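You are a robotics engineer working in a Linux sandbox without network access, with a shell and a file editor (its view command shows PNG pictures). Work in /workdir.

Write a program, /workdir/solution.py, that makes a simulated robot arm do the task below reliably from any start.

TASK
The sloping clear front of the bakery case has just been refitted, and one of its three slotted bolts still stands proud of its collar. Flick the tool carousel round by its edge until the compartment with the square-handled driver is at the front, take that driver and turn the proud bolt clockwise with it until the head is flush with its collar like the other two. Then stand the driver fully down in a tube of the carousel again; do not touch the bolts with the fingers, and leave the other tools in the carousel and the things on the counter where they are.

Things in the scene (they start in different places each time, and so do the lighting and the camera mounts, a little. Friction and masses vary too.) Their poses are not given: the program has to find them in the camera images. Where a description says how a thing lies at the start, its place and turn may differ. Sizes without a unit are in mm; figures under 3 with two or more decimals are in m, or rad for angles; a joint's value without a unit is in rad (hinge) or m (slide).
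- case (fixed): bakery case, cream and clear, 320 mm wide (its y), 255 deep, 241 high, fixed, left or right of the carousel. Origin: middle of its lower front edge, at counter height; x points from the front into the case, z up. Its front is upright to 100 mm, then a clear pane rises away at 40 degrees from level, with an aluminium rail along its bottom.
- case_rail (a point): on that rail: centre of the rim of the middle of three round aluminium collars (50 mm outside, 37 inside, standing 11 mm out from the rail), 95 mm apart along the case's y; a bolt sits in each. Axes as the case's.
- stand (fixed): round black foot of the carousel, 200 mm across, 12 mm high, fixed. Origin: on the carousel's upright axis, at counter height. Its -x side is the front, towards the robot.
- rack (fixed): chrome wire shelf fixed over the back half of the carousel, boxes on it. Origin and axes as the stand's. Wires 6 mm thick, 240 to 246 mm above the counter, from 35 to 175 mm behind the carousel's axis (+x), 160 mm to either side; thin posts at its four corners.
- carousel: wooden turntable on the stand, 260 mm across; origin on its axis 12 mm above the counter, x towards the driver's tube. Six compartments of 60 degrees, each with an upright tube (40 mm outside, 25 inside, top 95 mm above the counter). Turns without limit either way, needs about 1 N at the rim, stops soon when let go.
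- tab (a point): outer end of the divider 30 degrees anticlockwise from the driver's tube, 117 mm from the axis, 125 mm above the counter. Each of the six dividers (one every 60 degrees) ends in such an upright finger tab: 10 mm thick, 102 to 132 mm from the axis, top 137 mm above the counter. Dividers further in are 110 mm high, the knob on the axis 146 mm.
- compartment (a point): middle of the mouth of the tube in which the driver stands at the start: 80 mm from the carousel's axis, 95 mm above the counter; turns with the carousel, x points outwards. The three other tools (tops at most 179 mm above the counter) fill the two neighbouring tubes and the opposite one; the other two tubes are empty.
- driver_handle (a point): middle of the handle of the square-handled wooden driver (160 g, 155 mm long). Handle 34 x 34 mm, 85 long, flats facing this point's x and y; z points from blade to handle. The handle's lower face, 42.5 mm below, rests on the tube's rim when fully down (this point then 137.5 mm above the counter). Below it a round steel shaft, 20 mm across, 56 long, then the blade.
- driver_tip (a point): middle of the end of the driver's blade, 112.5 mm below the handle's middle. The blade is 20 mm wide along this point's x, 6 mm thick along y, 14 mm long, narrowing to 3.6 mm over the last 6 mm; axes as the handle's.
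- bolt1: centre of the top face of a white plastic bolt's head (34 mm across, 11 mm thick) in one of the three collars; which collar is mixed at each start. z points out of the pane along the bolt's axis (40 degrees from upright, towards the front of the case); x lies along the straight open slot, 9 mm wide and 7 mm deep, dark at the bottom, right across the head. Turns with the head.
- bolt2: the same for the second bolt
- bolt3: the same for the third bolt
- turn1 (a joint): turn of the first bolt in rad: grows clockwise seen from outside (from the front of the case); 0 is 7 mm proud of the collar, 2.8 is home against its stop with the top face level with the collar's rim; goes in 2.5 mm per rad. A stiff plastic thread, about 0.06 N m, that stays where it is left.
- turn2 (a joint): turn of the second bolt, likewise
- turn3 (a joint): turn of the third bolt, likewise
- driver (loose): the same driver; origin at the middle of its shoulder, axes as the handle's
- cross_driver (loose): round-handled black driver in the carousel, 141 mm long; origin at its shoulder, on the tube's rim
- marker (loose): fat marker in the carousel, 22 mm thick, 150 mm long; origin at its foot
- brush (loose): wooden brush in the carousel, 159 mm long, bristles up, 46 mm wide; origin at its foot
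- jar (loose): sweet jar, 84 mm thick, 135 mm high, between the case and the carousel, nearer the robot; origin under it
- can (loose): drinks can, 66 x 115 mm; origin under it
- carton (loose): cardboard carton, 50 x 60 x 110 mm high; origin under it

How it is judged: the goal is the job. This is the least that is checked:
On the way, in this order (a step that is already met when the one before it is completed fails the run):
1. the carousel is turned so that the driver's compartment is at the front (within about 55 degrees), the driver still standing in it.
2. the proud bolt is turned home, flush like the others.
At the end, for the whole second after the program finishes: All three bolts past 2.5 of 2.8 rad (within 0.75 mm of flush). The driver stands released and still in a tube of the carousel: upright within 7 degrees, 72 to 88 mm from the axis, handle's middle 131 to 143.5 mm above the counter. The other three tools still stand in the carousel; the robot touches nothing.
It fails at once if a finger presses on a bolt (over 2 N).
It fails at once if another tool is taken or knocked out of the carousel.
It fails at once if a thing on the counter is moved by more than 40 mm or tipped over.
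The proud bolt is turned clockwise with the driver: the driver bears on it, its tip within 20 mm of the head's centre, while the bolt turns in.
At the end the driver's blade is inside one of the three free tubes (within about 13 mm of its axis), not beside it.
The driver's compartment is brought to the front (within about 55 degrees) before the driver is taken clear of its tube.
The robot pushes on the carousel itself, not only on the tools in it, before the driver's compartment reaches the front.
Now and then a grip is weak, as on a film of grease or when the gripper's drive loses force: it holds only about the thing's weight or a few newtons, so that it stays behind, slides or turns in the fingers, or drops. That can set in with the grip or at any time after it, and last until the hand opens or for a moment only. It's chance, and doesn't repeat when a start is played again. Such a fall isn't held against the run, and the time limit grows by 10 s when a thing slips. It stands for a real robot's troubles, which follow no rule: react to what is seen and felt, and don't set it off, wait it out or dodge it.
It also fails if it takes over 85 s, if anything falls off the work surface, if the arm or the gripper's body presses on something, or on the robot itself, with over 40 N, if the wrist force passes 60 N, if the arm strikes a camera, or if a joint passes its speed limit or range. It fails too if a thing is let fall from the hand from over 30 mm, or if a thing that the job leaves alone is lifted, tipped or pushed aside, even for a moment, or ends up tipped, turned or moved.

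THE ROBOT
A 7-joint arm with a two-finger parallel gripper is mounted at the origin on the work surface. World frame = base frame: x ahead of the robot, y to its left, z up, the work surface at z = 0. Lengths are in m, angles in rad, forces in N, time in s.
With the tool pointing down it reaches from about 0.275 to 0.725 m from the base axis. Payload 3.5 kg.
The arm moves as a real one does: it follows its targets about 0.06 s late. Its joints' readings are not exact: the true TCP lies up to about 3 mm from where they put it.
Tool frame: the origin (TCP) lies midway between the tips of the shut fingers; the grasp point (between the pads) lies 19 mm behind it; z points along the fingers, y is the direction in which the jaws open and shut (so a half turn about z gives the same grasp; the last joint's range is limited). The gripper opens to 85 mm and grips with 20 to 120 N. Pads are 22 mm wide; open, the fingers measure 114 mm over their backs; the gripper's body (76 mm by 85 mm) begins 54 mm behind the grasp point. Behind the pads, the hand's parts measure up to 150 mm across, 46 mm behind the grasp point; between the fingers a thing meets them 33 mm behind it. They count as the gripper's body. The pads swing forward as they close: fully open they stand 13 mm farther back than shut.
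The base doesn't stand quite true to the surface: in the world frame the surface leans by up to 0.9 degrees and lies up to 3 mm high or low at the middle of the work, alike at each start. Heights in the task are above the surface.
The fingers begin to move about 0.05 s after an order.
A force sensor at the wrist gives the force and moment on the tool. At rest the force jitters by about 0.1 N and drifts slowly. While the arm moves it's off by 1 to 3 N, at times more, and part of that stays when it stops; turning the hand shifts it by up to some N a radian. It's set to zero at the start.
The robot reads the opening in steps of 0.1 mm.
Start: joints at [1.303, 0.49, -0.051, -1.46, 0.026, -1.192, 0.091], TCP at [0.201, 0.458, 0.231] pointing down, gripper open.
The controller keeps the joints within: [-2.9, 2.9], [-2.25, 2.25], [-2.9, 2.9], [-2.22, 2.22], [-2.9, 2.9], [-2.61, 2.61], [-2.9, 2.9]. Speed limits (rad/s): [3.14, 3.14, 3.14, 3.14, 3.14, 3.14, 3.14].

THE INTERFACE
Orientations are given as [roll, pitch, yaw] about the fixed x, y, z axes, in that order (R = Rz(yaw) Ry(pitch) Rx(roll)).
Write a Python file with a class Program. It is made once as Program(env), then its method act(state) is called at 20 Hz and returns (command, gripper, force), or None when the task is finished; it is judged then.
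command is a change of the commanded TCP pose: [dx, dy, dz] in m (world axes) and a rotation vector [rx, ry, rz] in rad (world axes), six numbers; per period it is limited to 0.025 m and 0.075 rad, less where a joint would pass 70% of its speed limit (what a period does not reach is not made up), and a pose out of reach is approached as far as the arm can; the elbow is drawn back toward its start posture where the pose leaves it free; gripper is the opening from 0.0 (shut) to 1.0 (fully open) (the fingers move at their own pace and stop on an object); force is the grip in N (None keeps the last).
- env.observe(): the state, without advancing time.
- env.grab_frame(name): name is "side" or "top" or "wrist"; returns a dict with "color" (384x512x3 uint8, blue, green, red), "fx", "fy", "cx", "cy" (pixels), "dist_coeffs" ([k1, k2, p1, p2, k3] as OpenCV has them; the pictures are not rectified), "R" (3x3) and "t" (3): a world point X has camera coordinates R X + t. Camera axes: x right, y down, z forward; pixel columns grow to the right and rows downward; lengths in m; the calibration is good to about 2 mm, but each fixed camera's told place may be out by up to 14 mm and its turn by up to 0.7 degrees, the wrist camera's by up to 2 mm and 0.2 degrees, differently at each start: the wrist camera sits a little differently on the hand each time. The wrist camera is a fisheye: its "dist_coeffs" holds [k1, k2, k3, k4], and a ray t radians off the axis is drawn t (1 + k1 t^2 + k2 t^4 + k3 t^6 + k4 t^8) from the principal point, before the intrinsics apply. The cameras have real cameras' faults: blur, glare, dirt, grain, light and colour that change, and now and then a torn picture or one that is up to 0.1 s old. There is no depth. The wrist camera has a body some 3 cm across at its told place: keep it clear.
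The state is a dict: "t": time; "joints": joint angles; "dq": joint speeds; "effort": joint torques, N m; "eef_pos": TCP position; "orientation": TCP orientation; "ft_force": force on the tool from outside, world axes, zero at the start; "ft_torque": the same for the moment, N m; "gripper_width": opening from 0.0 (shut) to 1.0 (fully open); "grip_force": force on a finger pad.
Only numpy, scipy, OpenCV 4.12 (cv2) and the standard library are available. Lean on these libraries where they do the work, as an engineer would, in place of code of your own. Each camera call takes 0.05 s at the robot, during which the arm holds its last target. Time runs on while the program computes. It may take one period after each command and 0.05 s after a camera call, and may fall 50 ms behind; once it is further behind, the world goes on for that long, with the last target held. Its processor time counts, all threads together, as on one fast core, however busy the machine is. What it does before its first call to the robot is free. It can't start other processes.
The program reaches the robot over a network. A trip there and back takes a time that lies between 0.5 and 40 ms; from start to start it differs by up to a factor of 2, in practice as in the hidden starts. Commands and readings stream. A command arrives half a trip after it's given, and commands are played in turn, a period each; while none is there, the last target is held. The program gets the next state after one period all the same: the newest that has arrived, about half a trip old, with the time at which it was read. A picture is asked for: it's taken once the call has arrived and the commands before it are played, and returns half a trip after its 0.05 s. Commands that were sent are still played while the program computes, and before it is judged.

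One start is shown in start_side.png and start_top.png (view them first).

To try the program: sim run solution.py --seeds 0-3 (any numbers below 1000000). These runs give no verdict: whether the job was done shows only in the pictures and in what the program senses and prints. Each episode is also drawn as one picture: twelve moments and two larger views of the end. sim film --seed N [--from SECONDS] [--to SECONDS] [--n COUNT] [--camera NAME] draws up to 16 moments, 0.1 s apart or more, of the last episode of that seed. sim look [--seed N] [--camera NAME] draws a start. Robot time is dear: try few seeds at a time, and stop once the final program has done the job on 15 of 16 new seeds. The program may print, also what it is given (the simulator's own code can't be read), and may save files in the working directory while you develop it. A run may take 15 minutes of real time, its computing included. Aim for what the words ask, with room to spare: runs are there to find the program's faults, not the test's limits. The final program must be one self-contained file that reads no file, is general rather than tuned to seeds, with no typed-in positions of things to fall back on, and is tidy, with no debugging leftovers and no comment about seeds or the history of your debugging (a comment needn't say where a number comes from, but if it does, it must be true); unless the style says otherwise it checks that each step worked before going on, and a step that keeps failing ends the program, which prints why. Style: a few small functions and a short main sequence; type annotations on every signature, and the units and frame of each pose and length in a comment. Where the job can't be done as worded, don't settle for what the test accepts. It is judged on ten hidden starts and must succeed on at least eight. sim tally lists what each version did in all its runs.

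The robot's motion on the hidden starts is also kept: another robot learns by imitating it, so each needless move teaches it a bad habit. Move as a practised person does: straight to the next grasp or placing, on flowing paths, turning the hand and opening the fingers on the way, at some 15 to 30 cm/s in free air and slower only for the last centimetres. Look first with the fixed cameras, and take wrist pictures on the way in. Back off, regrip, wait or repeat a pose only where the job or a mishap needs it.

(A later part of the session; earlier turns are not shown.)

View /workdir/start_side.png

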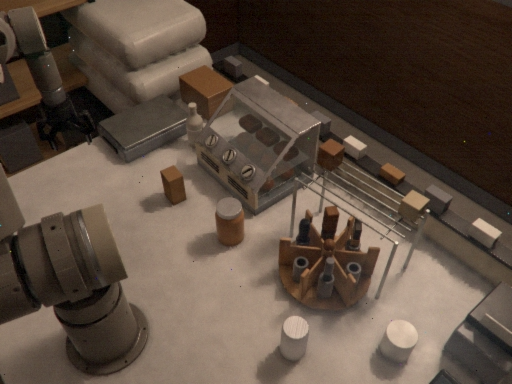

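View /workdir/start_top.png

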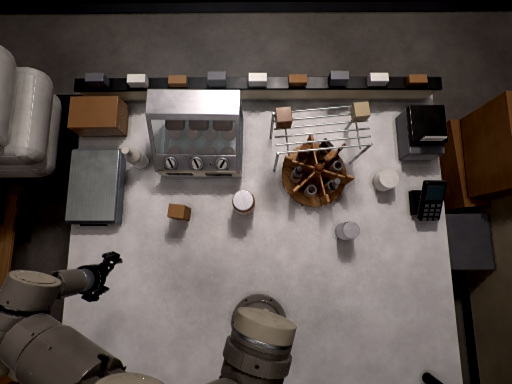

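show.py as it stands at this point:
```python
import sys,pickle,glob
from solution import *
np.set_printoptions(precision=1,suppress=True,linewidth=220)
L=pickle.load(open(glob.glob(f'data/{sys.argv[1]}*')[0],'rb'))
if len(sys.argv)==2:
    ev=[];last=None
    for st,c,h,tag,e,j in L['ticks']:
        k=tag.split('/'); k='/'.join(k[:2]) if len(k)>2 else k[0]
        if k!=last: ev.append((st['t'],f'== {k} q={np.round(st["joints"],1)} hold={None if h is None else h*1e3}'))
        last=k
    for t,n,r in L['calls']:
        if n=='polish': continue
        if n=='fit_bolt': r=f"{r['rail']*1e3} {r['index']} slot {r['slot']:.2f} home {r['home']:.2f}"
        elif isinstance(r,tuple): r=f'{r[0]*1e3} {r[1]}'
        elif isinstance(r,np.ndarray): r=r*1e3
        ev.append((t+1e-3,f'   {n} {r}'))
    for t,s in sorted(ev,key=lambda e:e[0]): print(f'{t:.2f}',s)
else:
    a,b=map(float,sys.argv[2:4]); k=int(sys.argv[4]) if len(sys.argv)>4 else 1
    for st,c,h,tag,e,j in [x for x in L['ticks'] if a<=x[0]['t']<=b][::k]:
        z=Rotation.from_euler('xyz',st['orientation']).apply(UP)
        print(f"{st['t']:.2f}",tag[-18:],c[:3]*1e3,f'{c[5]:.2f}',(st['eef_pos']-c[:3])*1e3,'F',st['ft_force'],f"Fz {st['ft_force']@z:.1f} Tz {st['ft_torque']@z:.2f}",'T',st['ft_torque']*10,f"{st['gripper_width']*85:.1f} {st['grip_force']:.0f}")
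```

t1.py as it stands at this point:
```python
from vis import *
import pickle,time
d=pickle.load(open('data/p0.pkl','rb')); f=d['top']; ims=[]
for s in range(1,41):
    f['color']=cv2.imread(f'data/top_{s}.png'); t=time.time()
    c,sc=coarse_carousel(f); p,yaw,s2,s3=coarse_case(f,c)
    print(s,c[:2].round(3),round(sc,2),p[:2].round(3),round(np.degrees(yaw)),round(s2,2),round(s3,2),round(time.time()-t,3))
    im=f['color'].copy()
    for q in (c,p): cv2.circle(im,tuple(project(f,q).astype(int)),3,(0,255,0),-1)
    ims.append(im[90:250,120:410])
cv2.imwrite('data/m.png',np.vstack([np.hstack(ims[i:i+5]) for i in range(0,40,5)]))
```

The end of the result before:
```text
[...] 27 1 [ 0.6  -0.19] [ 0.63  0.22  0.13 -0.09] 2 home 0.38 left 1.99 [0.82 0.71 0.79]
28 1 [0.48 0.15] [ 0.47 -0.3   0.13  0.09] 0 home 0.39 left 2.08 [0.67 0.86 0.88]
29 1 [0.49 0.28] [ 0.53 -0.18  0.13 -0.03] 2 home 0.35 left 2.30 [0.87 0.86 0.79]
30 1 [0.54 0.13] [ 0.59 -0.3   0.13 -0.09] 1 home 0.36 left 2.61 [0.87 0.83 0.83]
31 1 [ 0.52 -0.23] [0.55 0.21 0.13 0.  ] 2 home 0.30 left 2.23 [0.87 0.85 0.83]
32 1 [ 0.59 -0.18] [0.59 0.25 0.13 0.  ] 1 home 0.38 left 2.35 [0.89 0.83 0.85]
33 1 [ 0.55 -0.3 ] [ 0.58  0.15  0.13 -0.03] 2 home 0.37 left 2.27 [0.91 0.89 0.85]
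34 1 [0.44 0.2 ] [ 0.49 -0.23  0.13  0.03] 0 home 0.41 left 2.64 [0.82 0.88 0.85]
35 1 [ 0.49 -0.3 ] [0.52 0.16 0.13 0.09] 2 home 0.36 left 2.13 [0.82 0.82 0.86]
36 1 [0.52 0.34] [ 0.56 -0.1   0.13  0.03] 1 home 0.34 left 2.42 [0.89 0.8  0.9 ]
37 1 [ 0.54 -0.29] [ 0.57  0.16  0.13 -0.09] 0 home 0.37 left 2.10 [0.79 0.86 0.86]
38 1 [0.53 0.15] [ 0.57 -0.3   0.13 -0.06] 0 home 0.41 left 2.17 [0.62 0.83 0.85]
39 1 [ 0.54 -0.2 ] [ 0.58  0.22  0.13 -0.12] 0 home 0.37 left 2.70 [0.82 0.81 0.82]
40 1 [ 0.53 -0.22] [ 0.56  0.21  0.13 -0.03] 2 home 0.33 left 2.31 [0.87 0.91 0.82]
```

```bash
cd /workdir && sim run solution.py --seeds 100-107
```

```text
seed 100: ran (31.59 s)
  peaks (forces smoothed over 0.04 s; joint_speed as a share of its limit): {'wrist_N': 32.3, 'joint_speed': 0.71}
  printed:
    done: the bolt is home and the driver stands in its tube
seed 101: ran (29.05 s)
  peaks (forces smoothed over 0.04 s; joint_speed as a share of its limit): {'wrist_N': 21.49, 'joint_speed': 0.45}
  printed:
    done: the bolt is home and the driver stands in its tube
seed 102: ran (29.09 s)
  peaks (forces smoothed over 0.04 s; joint_speed as a share of its limit): {'wrist_N': 18.6, 'joint_speed': 0.51}
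  printed:
    done: the bolt is home and the driver stands in its tube
seed 103: ran (27.5 s)
  peaks (forces smoothed over 0.04 s; joint_speed as a share of its limit): {'wrist_N': 23.81, 'joint_speed': 0.71}
  printed:
    done: the bolt is home and the driver stands in its tube
seed 104: ran (26.86 s)
  peaks (forces smoothed over 0.04 s; joint_speed as a share of its limit): {'wrist_N': 22.15, 'joint_speed': 0.45}
  printed:
    done: the bolt is home and the driver stands in its tube
seed 105: ran (28.21 s)
  peaks (forces smoothed over 0.04 s; joint_speed as a share of its limit): {'wrist_N': 39.1, 'joint_speed': 0.51}
  printed:
    done: the bolt is home and the driver stands in its tube
seed 106: ran (29.34 s)
  peaks (forces smoothed over 0.04 s; joint_speed as a share of its limit): {'wrist_N': 20.73, 'joint_speed': 0.43}
  printed:
    done: the bolt is home and the driver stands in its tube
seed 107: ran (25.57 s)
  peaks (forces smoothed over 0.04 s; joint_speed as a share of its limit): {'wrist_N': 23.87, 'joint_speed': 0.65}
  printed:
    done: the bolt is home and the driver stands in its tube
seed 100 drawn, picture: /workdir/pics/film_36_100.png
seed 101 drawn, picture: /workdir/pics/film_36_101.png
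seed 102 drawn, picture: /workdir/pics/film_36_102.png
seed 103 drawn, picture: /workdir/pics/film_36_103.png
seed 104 drawn, picture: /workdir/pics/film_36_104.png
seed 105 drawn, picture: /workdir/pics/film_36_105.png
seed 106 drawn, picture: /workdir/pics/film_36_106.png
seed 107 drawn, picture: /workdir/pics/film_36_107.png
8 run
```

```bash
cd /workdir && cat > ends.py <<'E'
import sys,glob,cv2,numpy as np,os
T=[]
for s in range(int(sys.argv[1]),int(sys.argv[2])+1):
    im=cv2.imread(max(glob.glob(f'pics/film_*_{s}.png'),key=os.path.getmtime))
    a=cv2.resize(im[790:950,220:380],(400,400),interpolation=cv2.INTER_CUBIC); b=cv2.resize(im[790:950,760:1000],(600,400),interpolation=cv2.INTER_CUBIC)
    t=np.hstack([a,b]); cv2.putText(t,str(s),(5,25),0,.9,(0,255,0),2); T.append(t)
T+=[T[0]*0]
cv2.imwrite('data/m.png',np.vstack([np.hstack(T[i:i+2]) for i in range(0,len(T)-1,2)]))
E
python3 ends.py 100 107; sim tally | tail -3
```

View /workdir/data/m.png

```text
version 8, dev.py: 2 runs, on seeds 17-18; peak wrist force 24 N, highest fall 0 mm, largest shift of a thing to be left alone 0 mm
version 9, dev.py: 1 runs, on seeds 16; peak wrist force 20 N, highest fall 0 mm, largest shift of a thing to be left alone 0 mm
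version 10, solution.py as it stands: 8 runs, on seeds 100-107; peak wrist force 39 N, highest fall 0 mm, largest shift of a thing to be left alone 0 mm
```

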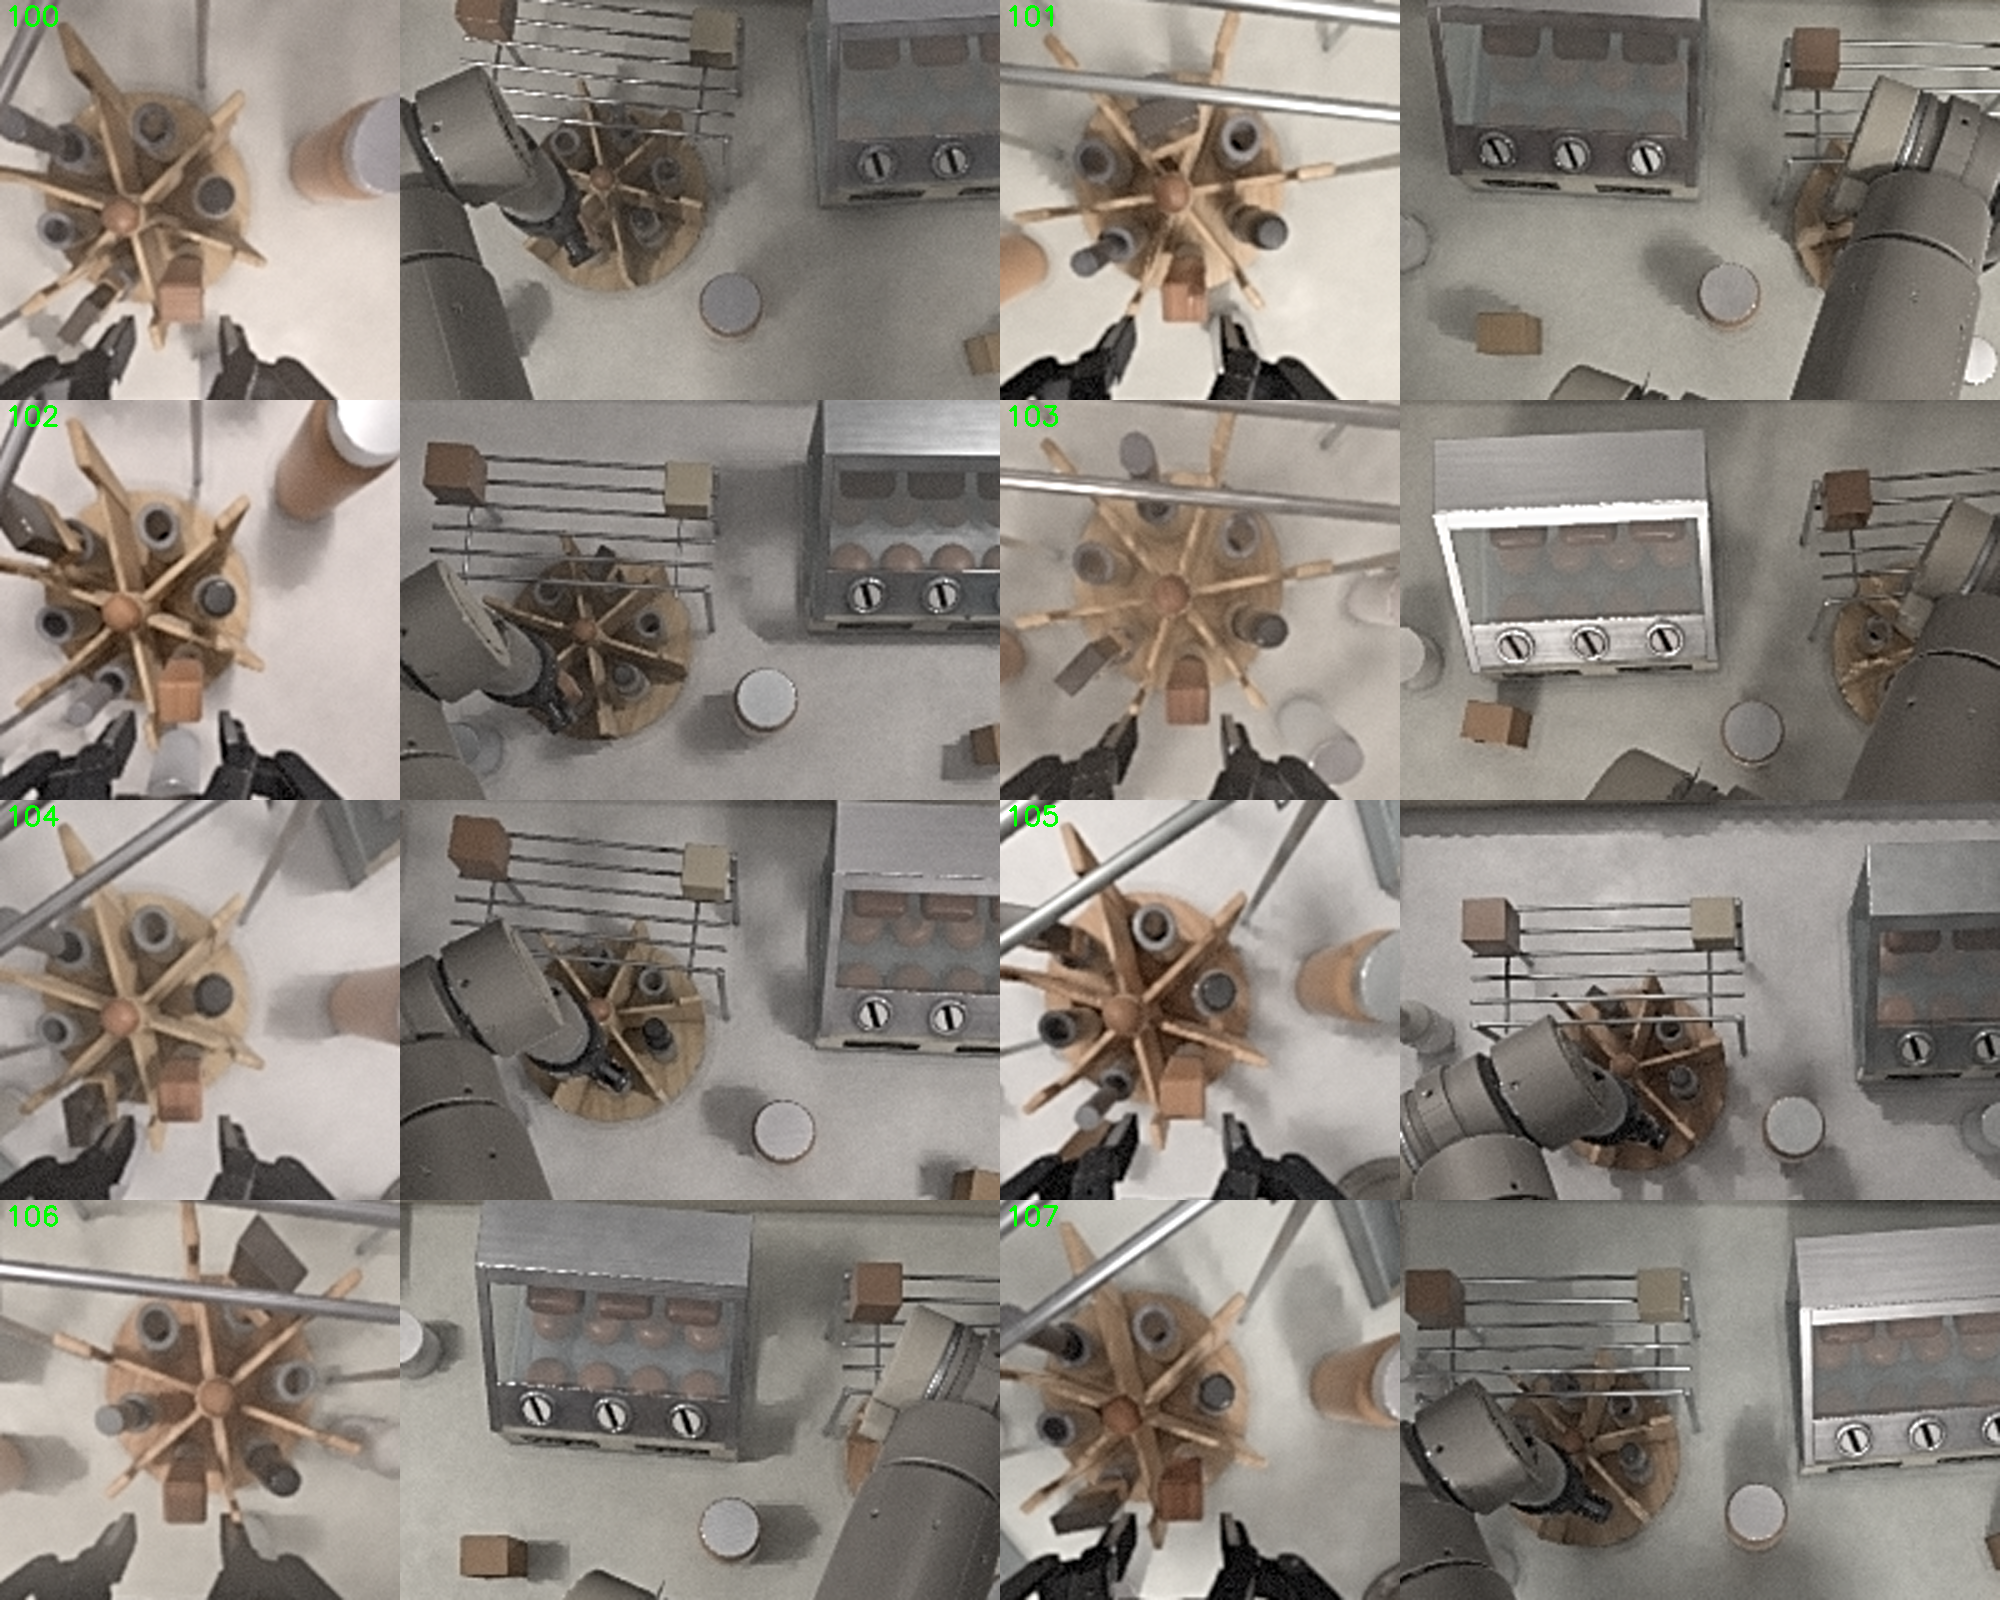

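```bash
cd /workdir && cat > t27.py <<'E'
import pickle,glob,numpy as np
for n in sorted(glob.glob('data/r_*')+glob.glob('old/r_*')):
    T=pickle.load(open(n,'rb'))['ticks']; d={}
    for st,c,h,tag,e,j in T:
        k=next((k for k in('flick','take_driver','turn_bolt','put_back') if k in tag),'other')
        if k=='put_back': k+='_seat' if c[2]<.15 else '_rim'
        d[k]=max(d.get(k,0),round(float(np.linalg.norm(st['ft_force']))))
    print(n,d)
E
python3 t27.py; cat solution.py hook.py > dev.py; mv data/r_* old/; sim run dev.py --seeds 105; python3 t27.py | head -1
```

```text
data/r_495_-340_126.pkl {'other': 9, 'flick': 4, 'take_driver': 17, 'put_back_rim': 7, 'put_back_seat': 25, 'turn_bolt': 18}
old/r_455_-280_130.pkl {'other': 9, 'flick': 8, 'take_driver': 6, 'turn_bolt': 17, 'put_back_rim': 9, 'put_back_seat': 26}
old/r_470_-280_111.pkl {'other': 43, 'flick': 4, 'take_driver': 8, 'turn_bolt': 17, 'put_back_rim': 3, 'put_back_seat': 20}
old/r_475_175_110.pkl {'other': 9, 'flick': 4, 'take_driver': 12, 'turn_bolt': 13, 'put_back_rim': 27, 'put_back_seat': 30}
old/r_480_225_84.pkl {'other': 10, 'flick': 7, 'take_driver': 11, 'turn_bolt': 5, 'put_back_rim': 5, 'put_back_seat': 5}
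old/r_480_270_107.pkl {'other': 9, 'flick': 4, 'take_driver': 7, 'turn_bolt': 15, 'put_back_rim': 4, 'put_back_seat': 22}
old/r_495_-340_126.pkl {'other': 4, 'flick': 4, 'take_driver': 16, 'put_back_rim': 24}
old/r_495_165_188.pkl {'other': 8, 'flick': 3, 'take_driver': 22, 'turn_bolt': 13, 'put_back_rim': 7, 'put_back_seat': 35}
old/r_515_-245_128.pkl {'other': 8, 'flick': 3, 'take_driver': 15, 'turn_bolt': 14, 'put_back_rim': 3, 'put_back_seat': 20}
old/r_515_-265_176.pkl {'other': 6, 'flick': 10, 'take_driver': 23, 'turn_bolt': 15, 'put_back_rim': 9, 'put_back_seat': 22}
old/r_515_100_90.pkl {'other': 9, 'flick': 4, 'take_driver': 23, 'turn_bolt': 11, 'put_back_rim': 4, 'put_back_seat': 25}
old/r_520_-210_138.pkl {'other': 8, 'flick': 7, 'take_driver': 6, 'put_back_rim': 3, 'put_back_seat': 37, 'turn_bolt': 16}
old/r_520_190_109.pkl {'other': 8, 'flick': 11, 'take_driver': 18, 'put_back_rim': 27, 'turn_bolt': 11, 'put_back_seat': 28}
old/r_550_-270_105.pkl {'other': 7, 'flick': 5, 'take_driver': 18, 'put_back_rim': 19, 'put_back_seat': 4, 'turn_bolt': 14}
old/r_560_-190_116.pkl {'other': 8, 'flick': 5, 'take_driver': 24, 'turn_bolt': 9, 'put_back_rim': 8, 'put_back_seat': 23}
old/r_560_-190_89.pkl {'other': 5, 'flick': 4, 'take_driver': 19, 'turn_bolt': 17, 'put_back_rim': 10, 'put_back_seat': 18}
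old/r_565_140_132.pkl {'other': 10, 'flick': 3, 'take_driver': 7, 'turn_bolt': 12, 'put_back_rim': 11, 'put_back_seat': 27}
seed 105: ran (28.21 s)
  peaks (forces smoothed over 0.04 s; joint_speed as a share of its limit): {'wrist_N': 39.1, 'joint_speed': 0.51}
  printed:
    done: the bolt is home and the driver stands in its tube
    r_485_195_142 grip jumps [(10.1, 69)] holds [[1, 2], [-1, 16], [-1, 22], [1, 11], [2, 4], [0, 13]]
seed 105 drawn, picture: /workdir/pics/film_37_105.png
1 run
data/r_485_195_142.pkl {'other': 10, 'flick': 5, 'take_driver': 6, 'turn_bolt': 8, 'put_back_rim': 10, 'put_back_seat': 46}
```

```bash
cd /workdir && python3 show.py r_485_195 23.6 26.6 | cut -c1-175; python3 show.py r_485_195 9.8 10.3 | cut -c1-175;  python3 show.py r_485_195 | grep fit_car; cat > t28.py <<'E'
import pickle,glob,numpy as np
for n in sorted(glob.glob('data/r_*')+glob.glob('old/r_*')):
    L=pickle.load(open(n,'rb')); T=L['ticks']; F=[np.linalg.norm(x[0]['ft_force'])*('put_back' in x[3] and x[1][2]<.15) for x in T]; i=int(np.argmax(F))
    if F[i]>10:
        g=[b for a,b in zip(T,T[1:]) if a[2] is None and b[2] is not None and b[0]['t']<T[i][0]['t']][-1]
        print(n,round(F[i]),'z-zgrasp',np.round([(x[0]['eef_pos'][2]-g[0]['eef_pos'][2])*1e3 for x in T[i-5:i+2]],1),'F',np.round(F[i-5:i+2]),'cmd',np.round([(x[1][2]-g[0]['eef_pos'][2])*1e3 for x in T[i-5:i+2]],1))
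E
python3 t28.py
```

```text
23.62 t_driver/sink/feel [399.2 165.8 209.2] -0.48 [-0.6 -0.1  2. ] F [ 0.1 -0.6 -1.4] Fz 1.4 Tz 0.03 T [-0.1 -0.1 -0.3] 33.1 70
23.68 t_driver/sink/feel [399.2 165.8 208. ] -0.48 [-0.4 -0.1  1.8] F [ 0.3 -1.  -1.4] Fz 1.4 Tz 0.02 T [ 0.1  0.1 -0.2] 33.1 70
23.73 t_driver/sink/feel [399.2 165.8 206.8] -0.48 [-0.3 -0.   1.9] F [ 0.4 -1.  -1.3] Fz 1.3 Tz 0.03 T [ 0.   0.  -0.3] 33.1 70
23.77 t_driver/sink/feel [399.2 165.8 205.6] -0.48 [-0.1  0.1  2.2] F [ 0.2 -0.9 -1.2] Fz 1.2 Tz 0.01 T [ 0.1 -0.1 -0.1] 33.1 70
23.82 t_driver/sink/feel [399.2 165.8 204.4] -0.48 [-0.   0.1  2.3] F [ 0.4 -1.  -1.1] Fz 1.1 Tz 0.01 T [ 0.1 -0.  -0.1] 33.1 70
23.88 t_driver/sink/feel [399.2 165.8 203.1] -0.48 [-0.   0.1  2.4] F [ 0.5 -0.8 -1.2] Fz 1.2 Tz 0.02 T [ 0.2 -0.1 -0.2] 33.1 70
23.93 t_driver/sink/feel [399.2 165.8 201.9] -0.48 [-0.1  0.1  2.4] F [ 0.3 -1.  -1.2] Fz 1.2 Tz 0.02 T [ 0.   0.  -0.2] 33.1 70
23.98 t_driver/sink/feel [399.2 165.8 200.7] -0.48 [-0.2  0.   2.3] F [ 0.7 -0.6 -1.5] Fz 1.5 Tz 0.01 T [ 0.2  0.  -0.1] 33.1 70
24.02 t_driver/sink/feel [399.2 165.8 199.5] -0.48 [-0.2 -0.   2.3] F [-0.  -0.7 -1.5] Fz 1.5 Tz 0.01 T [ 0.1  0.2 -0.1] 33.1 70
24.07 t_driver/sink/feel [399.2 165.8 198.3] -0.48 [-0.2 -0.1  2.2] F [ 0.5 -0.8 -1.3] Fz 1.3 Tz -0.01 T [0.  0.2 0.1] 33.1 70
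24.12 t_driver/sink/feel [399.2 165.8 197.1] -0.48 [-0.2 -0.   2.2] F [ 0.7 -1.  -1.4] Fz 1.4 Tz 0.01 T [ 0.1  0.  -0.1] 33.1 70
24.18 t_driver/sink/feel [399.2 165.8 195.8] -0.48 [-0.2 -0.1  2.2] F [ 0.4 -1.  -1.4] Fz 1.4 Tz 0.01 T [ 0.  -0.  -0.1] 33.1 70
24.23 t_driver/sink/feel [399.2 165.8 194.6] -0.48 [-0.2 -0.   2.3] F [ 1.  -0.8 -1.1] Fz 1.1 Tz -0.01 T [0.  0.2 0.1] 33.1 70
24.27 t_driver/sink/feel [399.2 165.8 193.4] -0.48 [-0.2 -0.   2.3] F [ 1.  -0.8 -1.1] Fz 1.1 Tz -0.01 T [0.1 0.  0.1] 33.1 70
24.32 t_driver/sink/feel [399.2 165.8 192.2] -0.48 [-0.1 -0.1  2.3] F [ 0.9 -1.1 -1.7] Fz 1.7 Tz -0.01 T [0.2 0.1 0.1] 33.1 70
24.38 t_driver/sink/feel [399.2 165.8 191. ] -0.48 [-0.1 -0.1  2.3] F [ 1.  -1.5 -1.2] Fz 1.2 Tz 0.00 T [ 0.1  0.1 -0. ] 33.1 70
24.43 t_driver/sink/feel [399.2 165.8 189.8] -0.48 [-0.1 -0.   2.3] F [ 0.4 -1.1 -1.8] Fz 1.8 Tz -0.00 T [-0.1  0.1  0. ] 33.1 70
24.48 t_driver/sink/feel [399.2 165.8 188.4] -0.48 [-0.1 -0.   2.4] F [ 0.8 -1.3 -1.4] Fz 1.4 Tz 0.01 T [ 0.2  0.2 -0.1] 33.1 70
24.52 t_driver/sink/feel [399.2 165.8 186.7] -0.48 [-0.1 -0.   2.9] F [ 1.  -1.2 -1.4] Fz 1.4 Tz 0.00 T [ 0.2  0.1 -0. ] 33.1 70
24.57 t_driver/sink/feel [399.2 165.8 184.3] -0.48 [-0.1 -0.   4.1] F [ 0.9 -1.  -1.5] Fz 1.5 Tz 0.01 T [ 0.1  0.1 -0.1] 33.1 70
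24.62 t_driver/sink/feel [399.2 165.8 181. ] -0.48 [0.1 0.  6.1] F [ 0.7 -0.7 -1. ] Fz 1.0 Tz 0.01 T [-0.1  0.1 -0.1] 33.1 70
24.68 t_driver/sink/feel [399.2 165.8 176.7] -0.48 [0.3 0.1 8.4] F [-0.2 -0.7 -0.7] Fz 0.7 Tz -0.00 T [ 0. -0.  0.] 33.1 70
24.73 t_driver/sink/feel [399.2 165.8 171.8] -0.48 [ 0.3  0.2 10.6] F [ 0.2 -1.  -0.6] Fz 0.6 Tz 0.01 T [-0.2  1.4 -0. ] 33.1 70
24.77 t_driver/sink/feel [399.2 165.8 166.5] -0.48 [ 0.3  0.2 12.1] F [-0.9 -0.7 -1.3] Fz 1.3 Tz -0.00 T [-0.1  1.4  0. ] 33.1 70
24.82 t_driver/sink/feel [399.2 165.8 161.2] -0.48 [ 0.3  0.2 12.7] F [-0.1 -1.3 -1.2] Fz 1.2 Tz -0.00 T [0.  0.3 0. ] 33.1 70
24.88 t_driver/sink/feel [399.2 165.8 156.2] -0.48 [ 0.1  0.1 12.2] F [ 1.5 -0.7 -2.2] Fz 2.2 Tz 0.01 T [ 0.1  0.  -0.1] 33.1 70
24.93 t_driver/sink/feel [399.2 165.8 152. ] -0.48 [-0.2 -0.1 10.7] F [ 0.8 -0.8 -1.4] Fz 1.4 Tz 0.02 T [ 0.1  0.  -0.2] 33.1 70
24.98 t_driver/sink/feel [399.2 165.8 148.7] -0.48 [-0.6 -0.2  8.5] F [ 0.3 -1.1 -1.4] Fz 1.4 Tz -0.01 T [0.3 0.3 0.1] 33.1 70
25.02 t_driver/sink/feel [399.2 165.8 146.3] -0.48 [-0.8 -0.4  6.1] F [ 0.2 -0.8 -1.4] Fz 1.4 Tz 0.02 T [-0.   0.2 -0.2] 33.1 70
25.07 t_driver/sink/feel [399.2 165.8 144.6] -0.48 [-0.8 -0.4  4. ] F [ 0.7 -0.8 -1.5] Fz 1.5 Tz -0.00 T [-0.1  0.1  0. ] 33.1 70
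25.12 t_driver/sink/feel [399.2 165.8 143.2] -0.48 [-0.7 -0.4  2.5] F [ 0.8 -1.  -1.8] Fz 1.8 Tz -0.00 T [0.1 0.1 0. ] 33.1 70
25.18 t_driver/sink/feel [399.2 165.8 142. ] -0.48 [-0.5 -0.2  1.9] F [-0.4 -1.3 -1.8] Fz 1.8 Tz 0.00 T [-0.1 -0.1 -0. ] 33.1 70
25.23 t_driver/sink/feel [399.2 165.8 140.8] -0.48 [-0.1 -0.1  2.1] F [-0.1 -1.1 -1.2] Fz 1.2 Tz 0.01 T [ 0.  -0.2 -0.1] 33.1 70
25.27 t_driver/sink/feel [399.2 165.8 139.6] -0.48 [0.1 0.1 2.5] F [-0.7 -0.6 -1. ] Fz 1.0 Tz -0.01 T [0.8 2.4 0.1] 33.1 70
25.32 t_driver/sink/feel [399.2 165.8 138.4] -0.48 [0.2 0.3 2.8] F [-0.8 -1.1 -0.8] Fz 0.8 Tz 0.02 T [ 1.3  3.1 -0.2] 33.1 70
25.38 t_driver/sink/feel [399.2 165.8 137.1] -0.48 [0.2 0.3 3. ] F [-1.1 -0.7 -0.7] Fz 0.7 Tz 0.01 T [ 1.5  3.5 -0.1] 33.1 70
25.43 t_driver/sink/feel [399.2 165.8 135.9] -0.48 [0.2 0.3 2.9] F [-1.2 -0.3 -1.3] Fz 1.3 Tz -0.01 T [1.8 3.6 0.1] 33.1 70
25.48 t_driver/sink/feel [399.2 165.8 134.7] -0.48 [0.1 0.2 2.8] F [-1.  -0.2 -1.4] Fz 1.4 Tz 0.03 T [ 1.6  3.4 -0.3] 33.1 70
25.52 t_driver/sink/feel [399.2 165.8 133.5] -0.48 [0.1 0.1 2.8] F [-1.1  0.1 -1. ] Fz 1.0 Tz 0.01 T [ 1.4  3.5 -0.1] 33.1 70
25.57 t_driver/sink/feel [399.2 165.8 132.3] -0.48 [0.1 0.  2.7] F [-0.9 -0.3 -1.2] Fz 1.2 Tz 0.01 T [ 1.7  3.8 -0.1] 33.1 70
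25.62 er/put_back/settle [399.2 165.8 135.9] -0.48 [ 0.6 -0.1 -1.2] F [-5.   0.4 26.8] Fz -26.8 Tz -0.02 T [ 2.5 16.6  0.3] 33.1 73
25.68 er/put_back/settle [399.2 165.8 135.9] -0.48 [ 0.9 -0.4 -1.3] F [-8.5 -0.8 45.6] Fz -45.6 Tz -0.07 T [-0.1 27.2  0.8] 33.2 75
25.73 er/put_back/settle [399.2 165.8 135.9] -0.48 [ 0.6 -0.6 -1.7] F [ 3.4 -1.   0.9] Fz -0.9 Tz 0.00 T [ 0.3 -2.2 -0. ] 35.6 0
25.77 er/put_back/settle [399.2 165.8 135.9] -0.48 [-1.  -1.  -2.3] F [-0.4 -1.  -0.7] Fz 0.7 Tz -0.01 T [-0.2  0.7  0.1] 42.7 0
25.82 er/put_back/settle [399.2 165.8 135.9] -0.48 [-0.5 -0.7 -1.1] F [ 0.7 -1.3  1.1] Fz -1.1 Tz 0.01 T [-0.1 -0.  -0.1] 49.8 0
25.88 iver/put_back/move [399.2 165.8 136.2] -0.48 [-0.3 -0.5 -1.2] F [ 0.8 -0.8  0.2] Fz -0.2 Tz 0.01 T [ 0.2 -0.1 -0.1] 51.0 0
25.93 iver/put_back/move [399.2 165.8 137.2] -0.48 [-0.3 -0.5 -2.1] F [ 0.5 -1.3 -0.4] Fz 0.4 Tz 0.01 T [-0.2  0.2 -0.1] 51.0 0
25.98 iver/put_back/move [399.2 165.8 139.7] -0.48 [-0.  -0.3 -4. ] F [ 1.  -0.7  0.2] Fz -0.2 Tz 0.02 T [ 0.1 -0.1 -0.2] 51.0 0
26.02 iver/put_back/move [399.2 165.8 144.1] -0.48 [-0.2 -0.4 -8.1] F [ 0.7 -0.8 -0.4] Fz 0.4 Tz 0.01 T [ 0.1  0.1 -0.1] 51.0 0
26.07 iver/put_back/move [399.2 165.8 150.4] -0.48 [ -0.7  -0.7 -13.5] F [ 0.9 -0.6 -0.6] Fz 0.6 Tz 0.01 T [ 0.3 -0.1 -0.1] 51.0 0
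26.12 iver/put_back/move [399.2 165.8 158.1] -0.48 [ -1.5  -1.  -18.8] F [ 0.1 -0.1 -1.5] Fz 1.5 Tz 0.01 T [ 0.1  0.3 -0.1] 51.0 0
26.18 iver/put_back/move [399.2 165.8 166.7] -0.48 [ -1.7  -1.1 -22.1] F [ 0.3 -0.8 -1.7] Fz 1.7 Tz -0.01 T [-0.   0.3  0.1] 51.0 0
26.23 iver/put_back/move [399.2 165.8 175.5] -0.48 [ -1.4  -0.9 -23.4] F [-0.5 -1.2 -0.3] Fz 0.3 Tz 0.00 T [ 0.1 -0.  -0. ] 51.0 0
26.27 visit_driver/move [399.2 165.8 184.1] -0.48 [ -1.1  -0.6 -23.2] F [ 0.5 -1.9 -0.1] Fz 0.1 Tz 0.00 T [ 0.1 -0.  -0. ] 51.0 0
26.32 isit_driver/settle [399.2 165.8 191.8] -0.48 [ -0.9  -0.2 -21.7] F [ 0.9 -1.  -0.2] Fz 0.2 Tz 0.00 T [-0.1  0.2 -0. ] 51.0 0
26.38 isit_driver/settle [399.2 165.8 198.1] -0.48 [ -0.7   0.3 -18.9] F [ 1.2 -1.6 -0.6] Fz 0.6 Tz -0.01 T [0.1 0.1 0.1] 51.0 0
26.43 isit_driver/settle [399.3 165.8 202.5] -0.48 [ -0.4   0.5 -14.7] F [ 0.5 -0.9 -0.3] Fz 0.3 Tz 0.01 T [ 0.1  0.1 -0.1] 51.0 0
26.48 isit_driver/settle [399.3 165.8 205. ] -0.48 [ 0.1  0.6 -9.6] F [ 1.2 -0.7  0.6] Fz -0.6 Tz -0.00 T [-0.  -0.1  0. ] 51.0 0
26.52 isit_driver/settle [399.3 165.8 206. ] -0.48 [ 0.5  0.7 -4.8] F [ 1.1 -1.9  1.7] Fz -1.7 Tz -0.00 T [0.  0.3 0. ] 51.0 0
26.57 isit_driver/settle [399.3 165.8 206.3] -0.48 [ 0.8  0.7 -1.4] F [ 0.9 -0.9  1.7] Fz -1.7 Tz -0.01 T [-0.1 -0.   0.1] 51.0 0
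9.80 take_driver/settle [400.  162.9 135.4] 0.64 [-0.7 -0.3  0.2] F [ 0.6 -0.  -0.3] Fz 0.3 Tz 0.01 T [-0.1  0.2 -0.1] 51.0 0
9.85 driver/take_driver [400.  162.9 135.4] 0.64 [-0.8 -0.5 -1.1] F [ 0.6 -0.  -0.1] Fz 0.1 Tz -0.01 T [-0.2  0.2  0.1] 51.0 0
9.90 driver/take_driver [400.  162.9 135.4] 0.64 [-0.6 -0.4 -1.1] F [ 0.8 -0.3  0. ] Fz -0.0 Tz 0.02 T [ 0.  -0.2 -0.2] 51.0 0
9.95 driver/take_driver [400.  162.9 135.4] 0.64 [-0.7 -0.5 -0.9] F [ 0.5 -0.3  0.1] Fz -0.1 Tz 0.01 T [-0.3  0.2 -0.1] 48.5 0
10.00 driver/take_driver [400.  162.9 135.4] 0.64 [-1.  -0.6 -0.9] F [ 0.6 -0.2 -0.2] Fz 0.2 Tz -0.02 T [-0.2  0.1  0.2] 41.6 0
10.05 driver/take_driver [400.  162.9 135.4] 0.64 [-1.4 -0.7 -0.8] F [-0.8  1.3  2.8] Fz -2.8 Tz 0.01 T [ 2.5  4.5 -0.1] 34.1 6
10.10 r/take_driver/move [400.  162.9 135.7] 0.64 [-1.2 -0.5 -0.8] F [ 0.  -0.  -0.7] Fz 0.7 Tz 0.00 T [-0.2  1.2 -0. ] 33.1 69
10.15 r/take_driver/move [400.  162.9 136.9] 0.64 [-1.  -0.5 -2.1] F [1.3 0.2 2.5] Fz -2.5 Tz 0.01 T [ 1.8  1.5 -0.1] 33.1 69
10.20 r/take_driver/move [400.  162.9 139.7] 0.64 [-0.9 -0.5 -4.9] F [-0.7 -0.5  3.7] Fz -3.7 Tz 0.00 T [ 0.4  3.6 -0. ] 33.1 69
10.25 r/take_driver/move [400.  162.9 144.7] 0.64 [-1.  -0.6 -9.8] F [ 0.5 -0.1 -1.9] Fz 1.9 Tz 0.01 T [ 0.4 -0.1 -0.1] 33.1 69
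10.30 r/take_driver/move [400.  162.9 151.9] 0.64 [ -1.7  -0.8 -16. ] F [ 1.1  0.7 -2.5] Fz 2.5 Tz 0.02 T [ 4.  -0.7 -0.2] 33.1 69
1.69    fit_carousel [477.5 184.3  -1.6 -78. ]
8.88    fit_carousel [  477.4   184.2    -1.5 -2925. ]
22.94    fit_carousel [  476.9   184.6    -2.  -2905.7]
26.83    fit_carousel [  477.4   184.9    -2.4 -2898.3]
data/r_485_195_142.pkl 46 z-zgrasp [ 4.   2.7  1.4  0.1 -0.1 -0.2 -0.7] F [ 2.  2.  2.  2. 27. 46.  4.] cmd [ 1.1 -0.2 -1.4 -2.6  1.1  1.1  1.1]
old/r_455_-280_130.pkl 26 z-zgrasp [6.5 5.4 4.2 2.9 2.3 2.3 1.8] F [ 3.  3.  3.  4. 16. 26.  2.] cmd [ 3.6  2.4  1.2 -0.   3.6  3.6  3.6]
old/r_470_-280_111.pkl 20 z-zgrasp [18.9 12.7  7.3  3.1  0.1 -0.2 -0.3] F [ 2.  2.  2.  2.  2. 20.  0.] cmd [ 7.   3.4  0.8 -1.  -2.4  3.4  3.4]
old/r_475_175_110.pkl 30 z-zgrasp [ 3.9  2.7  1.8  0.9  0.2  0.  -0.3] F [ 3.  2.  2.  2. 14. 30.  4.] cmd [ 1.6  0.4 -0.8 -2.   1.6  1.6  1.6]
old/r_480_270_107.pkl 22 z-zgrasp [ 4.4  2.5  1.5  0.7  0.  -0.  -0.3] F [ 3.  3.  2.  2. 15. 22.  5.] cmd [ 0.5 -0.7 -1.9 -3.1  0.5  0.5  0.5]
old/r_495_-340_126.pkl 25 z-zgrasp [ 4.2  2.9  1.7  0.5  0.  -0.  -0.5] F [ 1.  2.  2.  1. 13. 25.  1.] cmd [ 0.3 -0.9 -2.1 -3.3  0.3  0.3  0.3]
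old/r_495_165_188.pkl 35 z-zgrasp [ 4.3  3.2  1.9  0.6  0.2  0.1 -0.4] F [ 2.  2.  2.  2. 20. 35.  2.] cmd [ 1.  -0.2 -1.4 -2.6  1.   1.   1. ]
old/r_515_-245_128.pkl 20 z-zgrasp [ 3.1  2.5  1.6  0.5  0.2  0.1 -0.4] F [ 2.  2.  2.  1. 13. 20.  1.] cmd [ 0.3 -0.7 -1.7 -2.7  0.3  0.3  0.3]
old/r_515_-265_176.pkl 22 z-zgrasp [ 4.4  3.1  1.8  0.5 -0.1 -0.1 -0.7] F [ 1.  1.  2.  2. 13. 22.  1.] cmd [ 0.8 -0.5 -1.7 -2.9  0.8  0.8  0.8]
old/r_515_100_90.pkl 25 z-zgrasp [ 3.6  3.   2.2  1.1  0.3  0.2 -0.2] F [ 1.  1.  1.  2. 14. 25.  1.] cmd [ 1.3  0.3 -0.7 -1.7  1.3  1.3  1.3]
old/r_520_-210_138.pkl 37 z-zgrasp [ 1.8  1.   0.1 -1.2 -1.1 -1.2 -1.7] F [ 2.  3.  3.  2. 24. 37.  4.] cmd [-0.9 -2.1 -3.4 -4.6 -0.9 -0.9 -0.9]
old/r_520_190_109.pkl 28 z-zgrasp [ 4.7  3.4  2.1  0.8  0.2  0.1 -0.3] F [ 2.  2.  2.  1. 15. 28.  2.] cmd [ 1.5  0.3 -1.  -2.2  1.5  1.5  1.5]
old/r_560_-190_116.pkl 23 z-zgrasp [ 4.   2.9  1.7  0.4 -0.1 -0.2 -0.7] F [ 3.  3.  4.  3. 14. 23.  1.] cmd [ 1.1 -0.1 -1.4 -2.6  1.1  1.1  1.1]
old/r_560_-190_89.pkl 18 z-zgrasp [ 4.3  3.7  2.8  1.6  0.4  0.3 -0.1] F [ 2.  2.  2.  2. 13. 18.  1.] cmd [ 2.1  0.9 -0.3 -1.6  2.1  2.1  2.1]
old/r_565_140_132.pkl 27 z-zgrasp [ 4.6  3.5  2.2  0.9  0.2  0.  -0.3] F [ 1.  1.  1.  1. 14. 27.  4.] cmd [ 1.5  0.3 -0.9 -2.2  1.5  1.5  1.5]
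```

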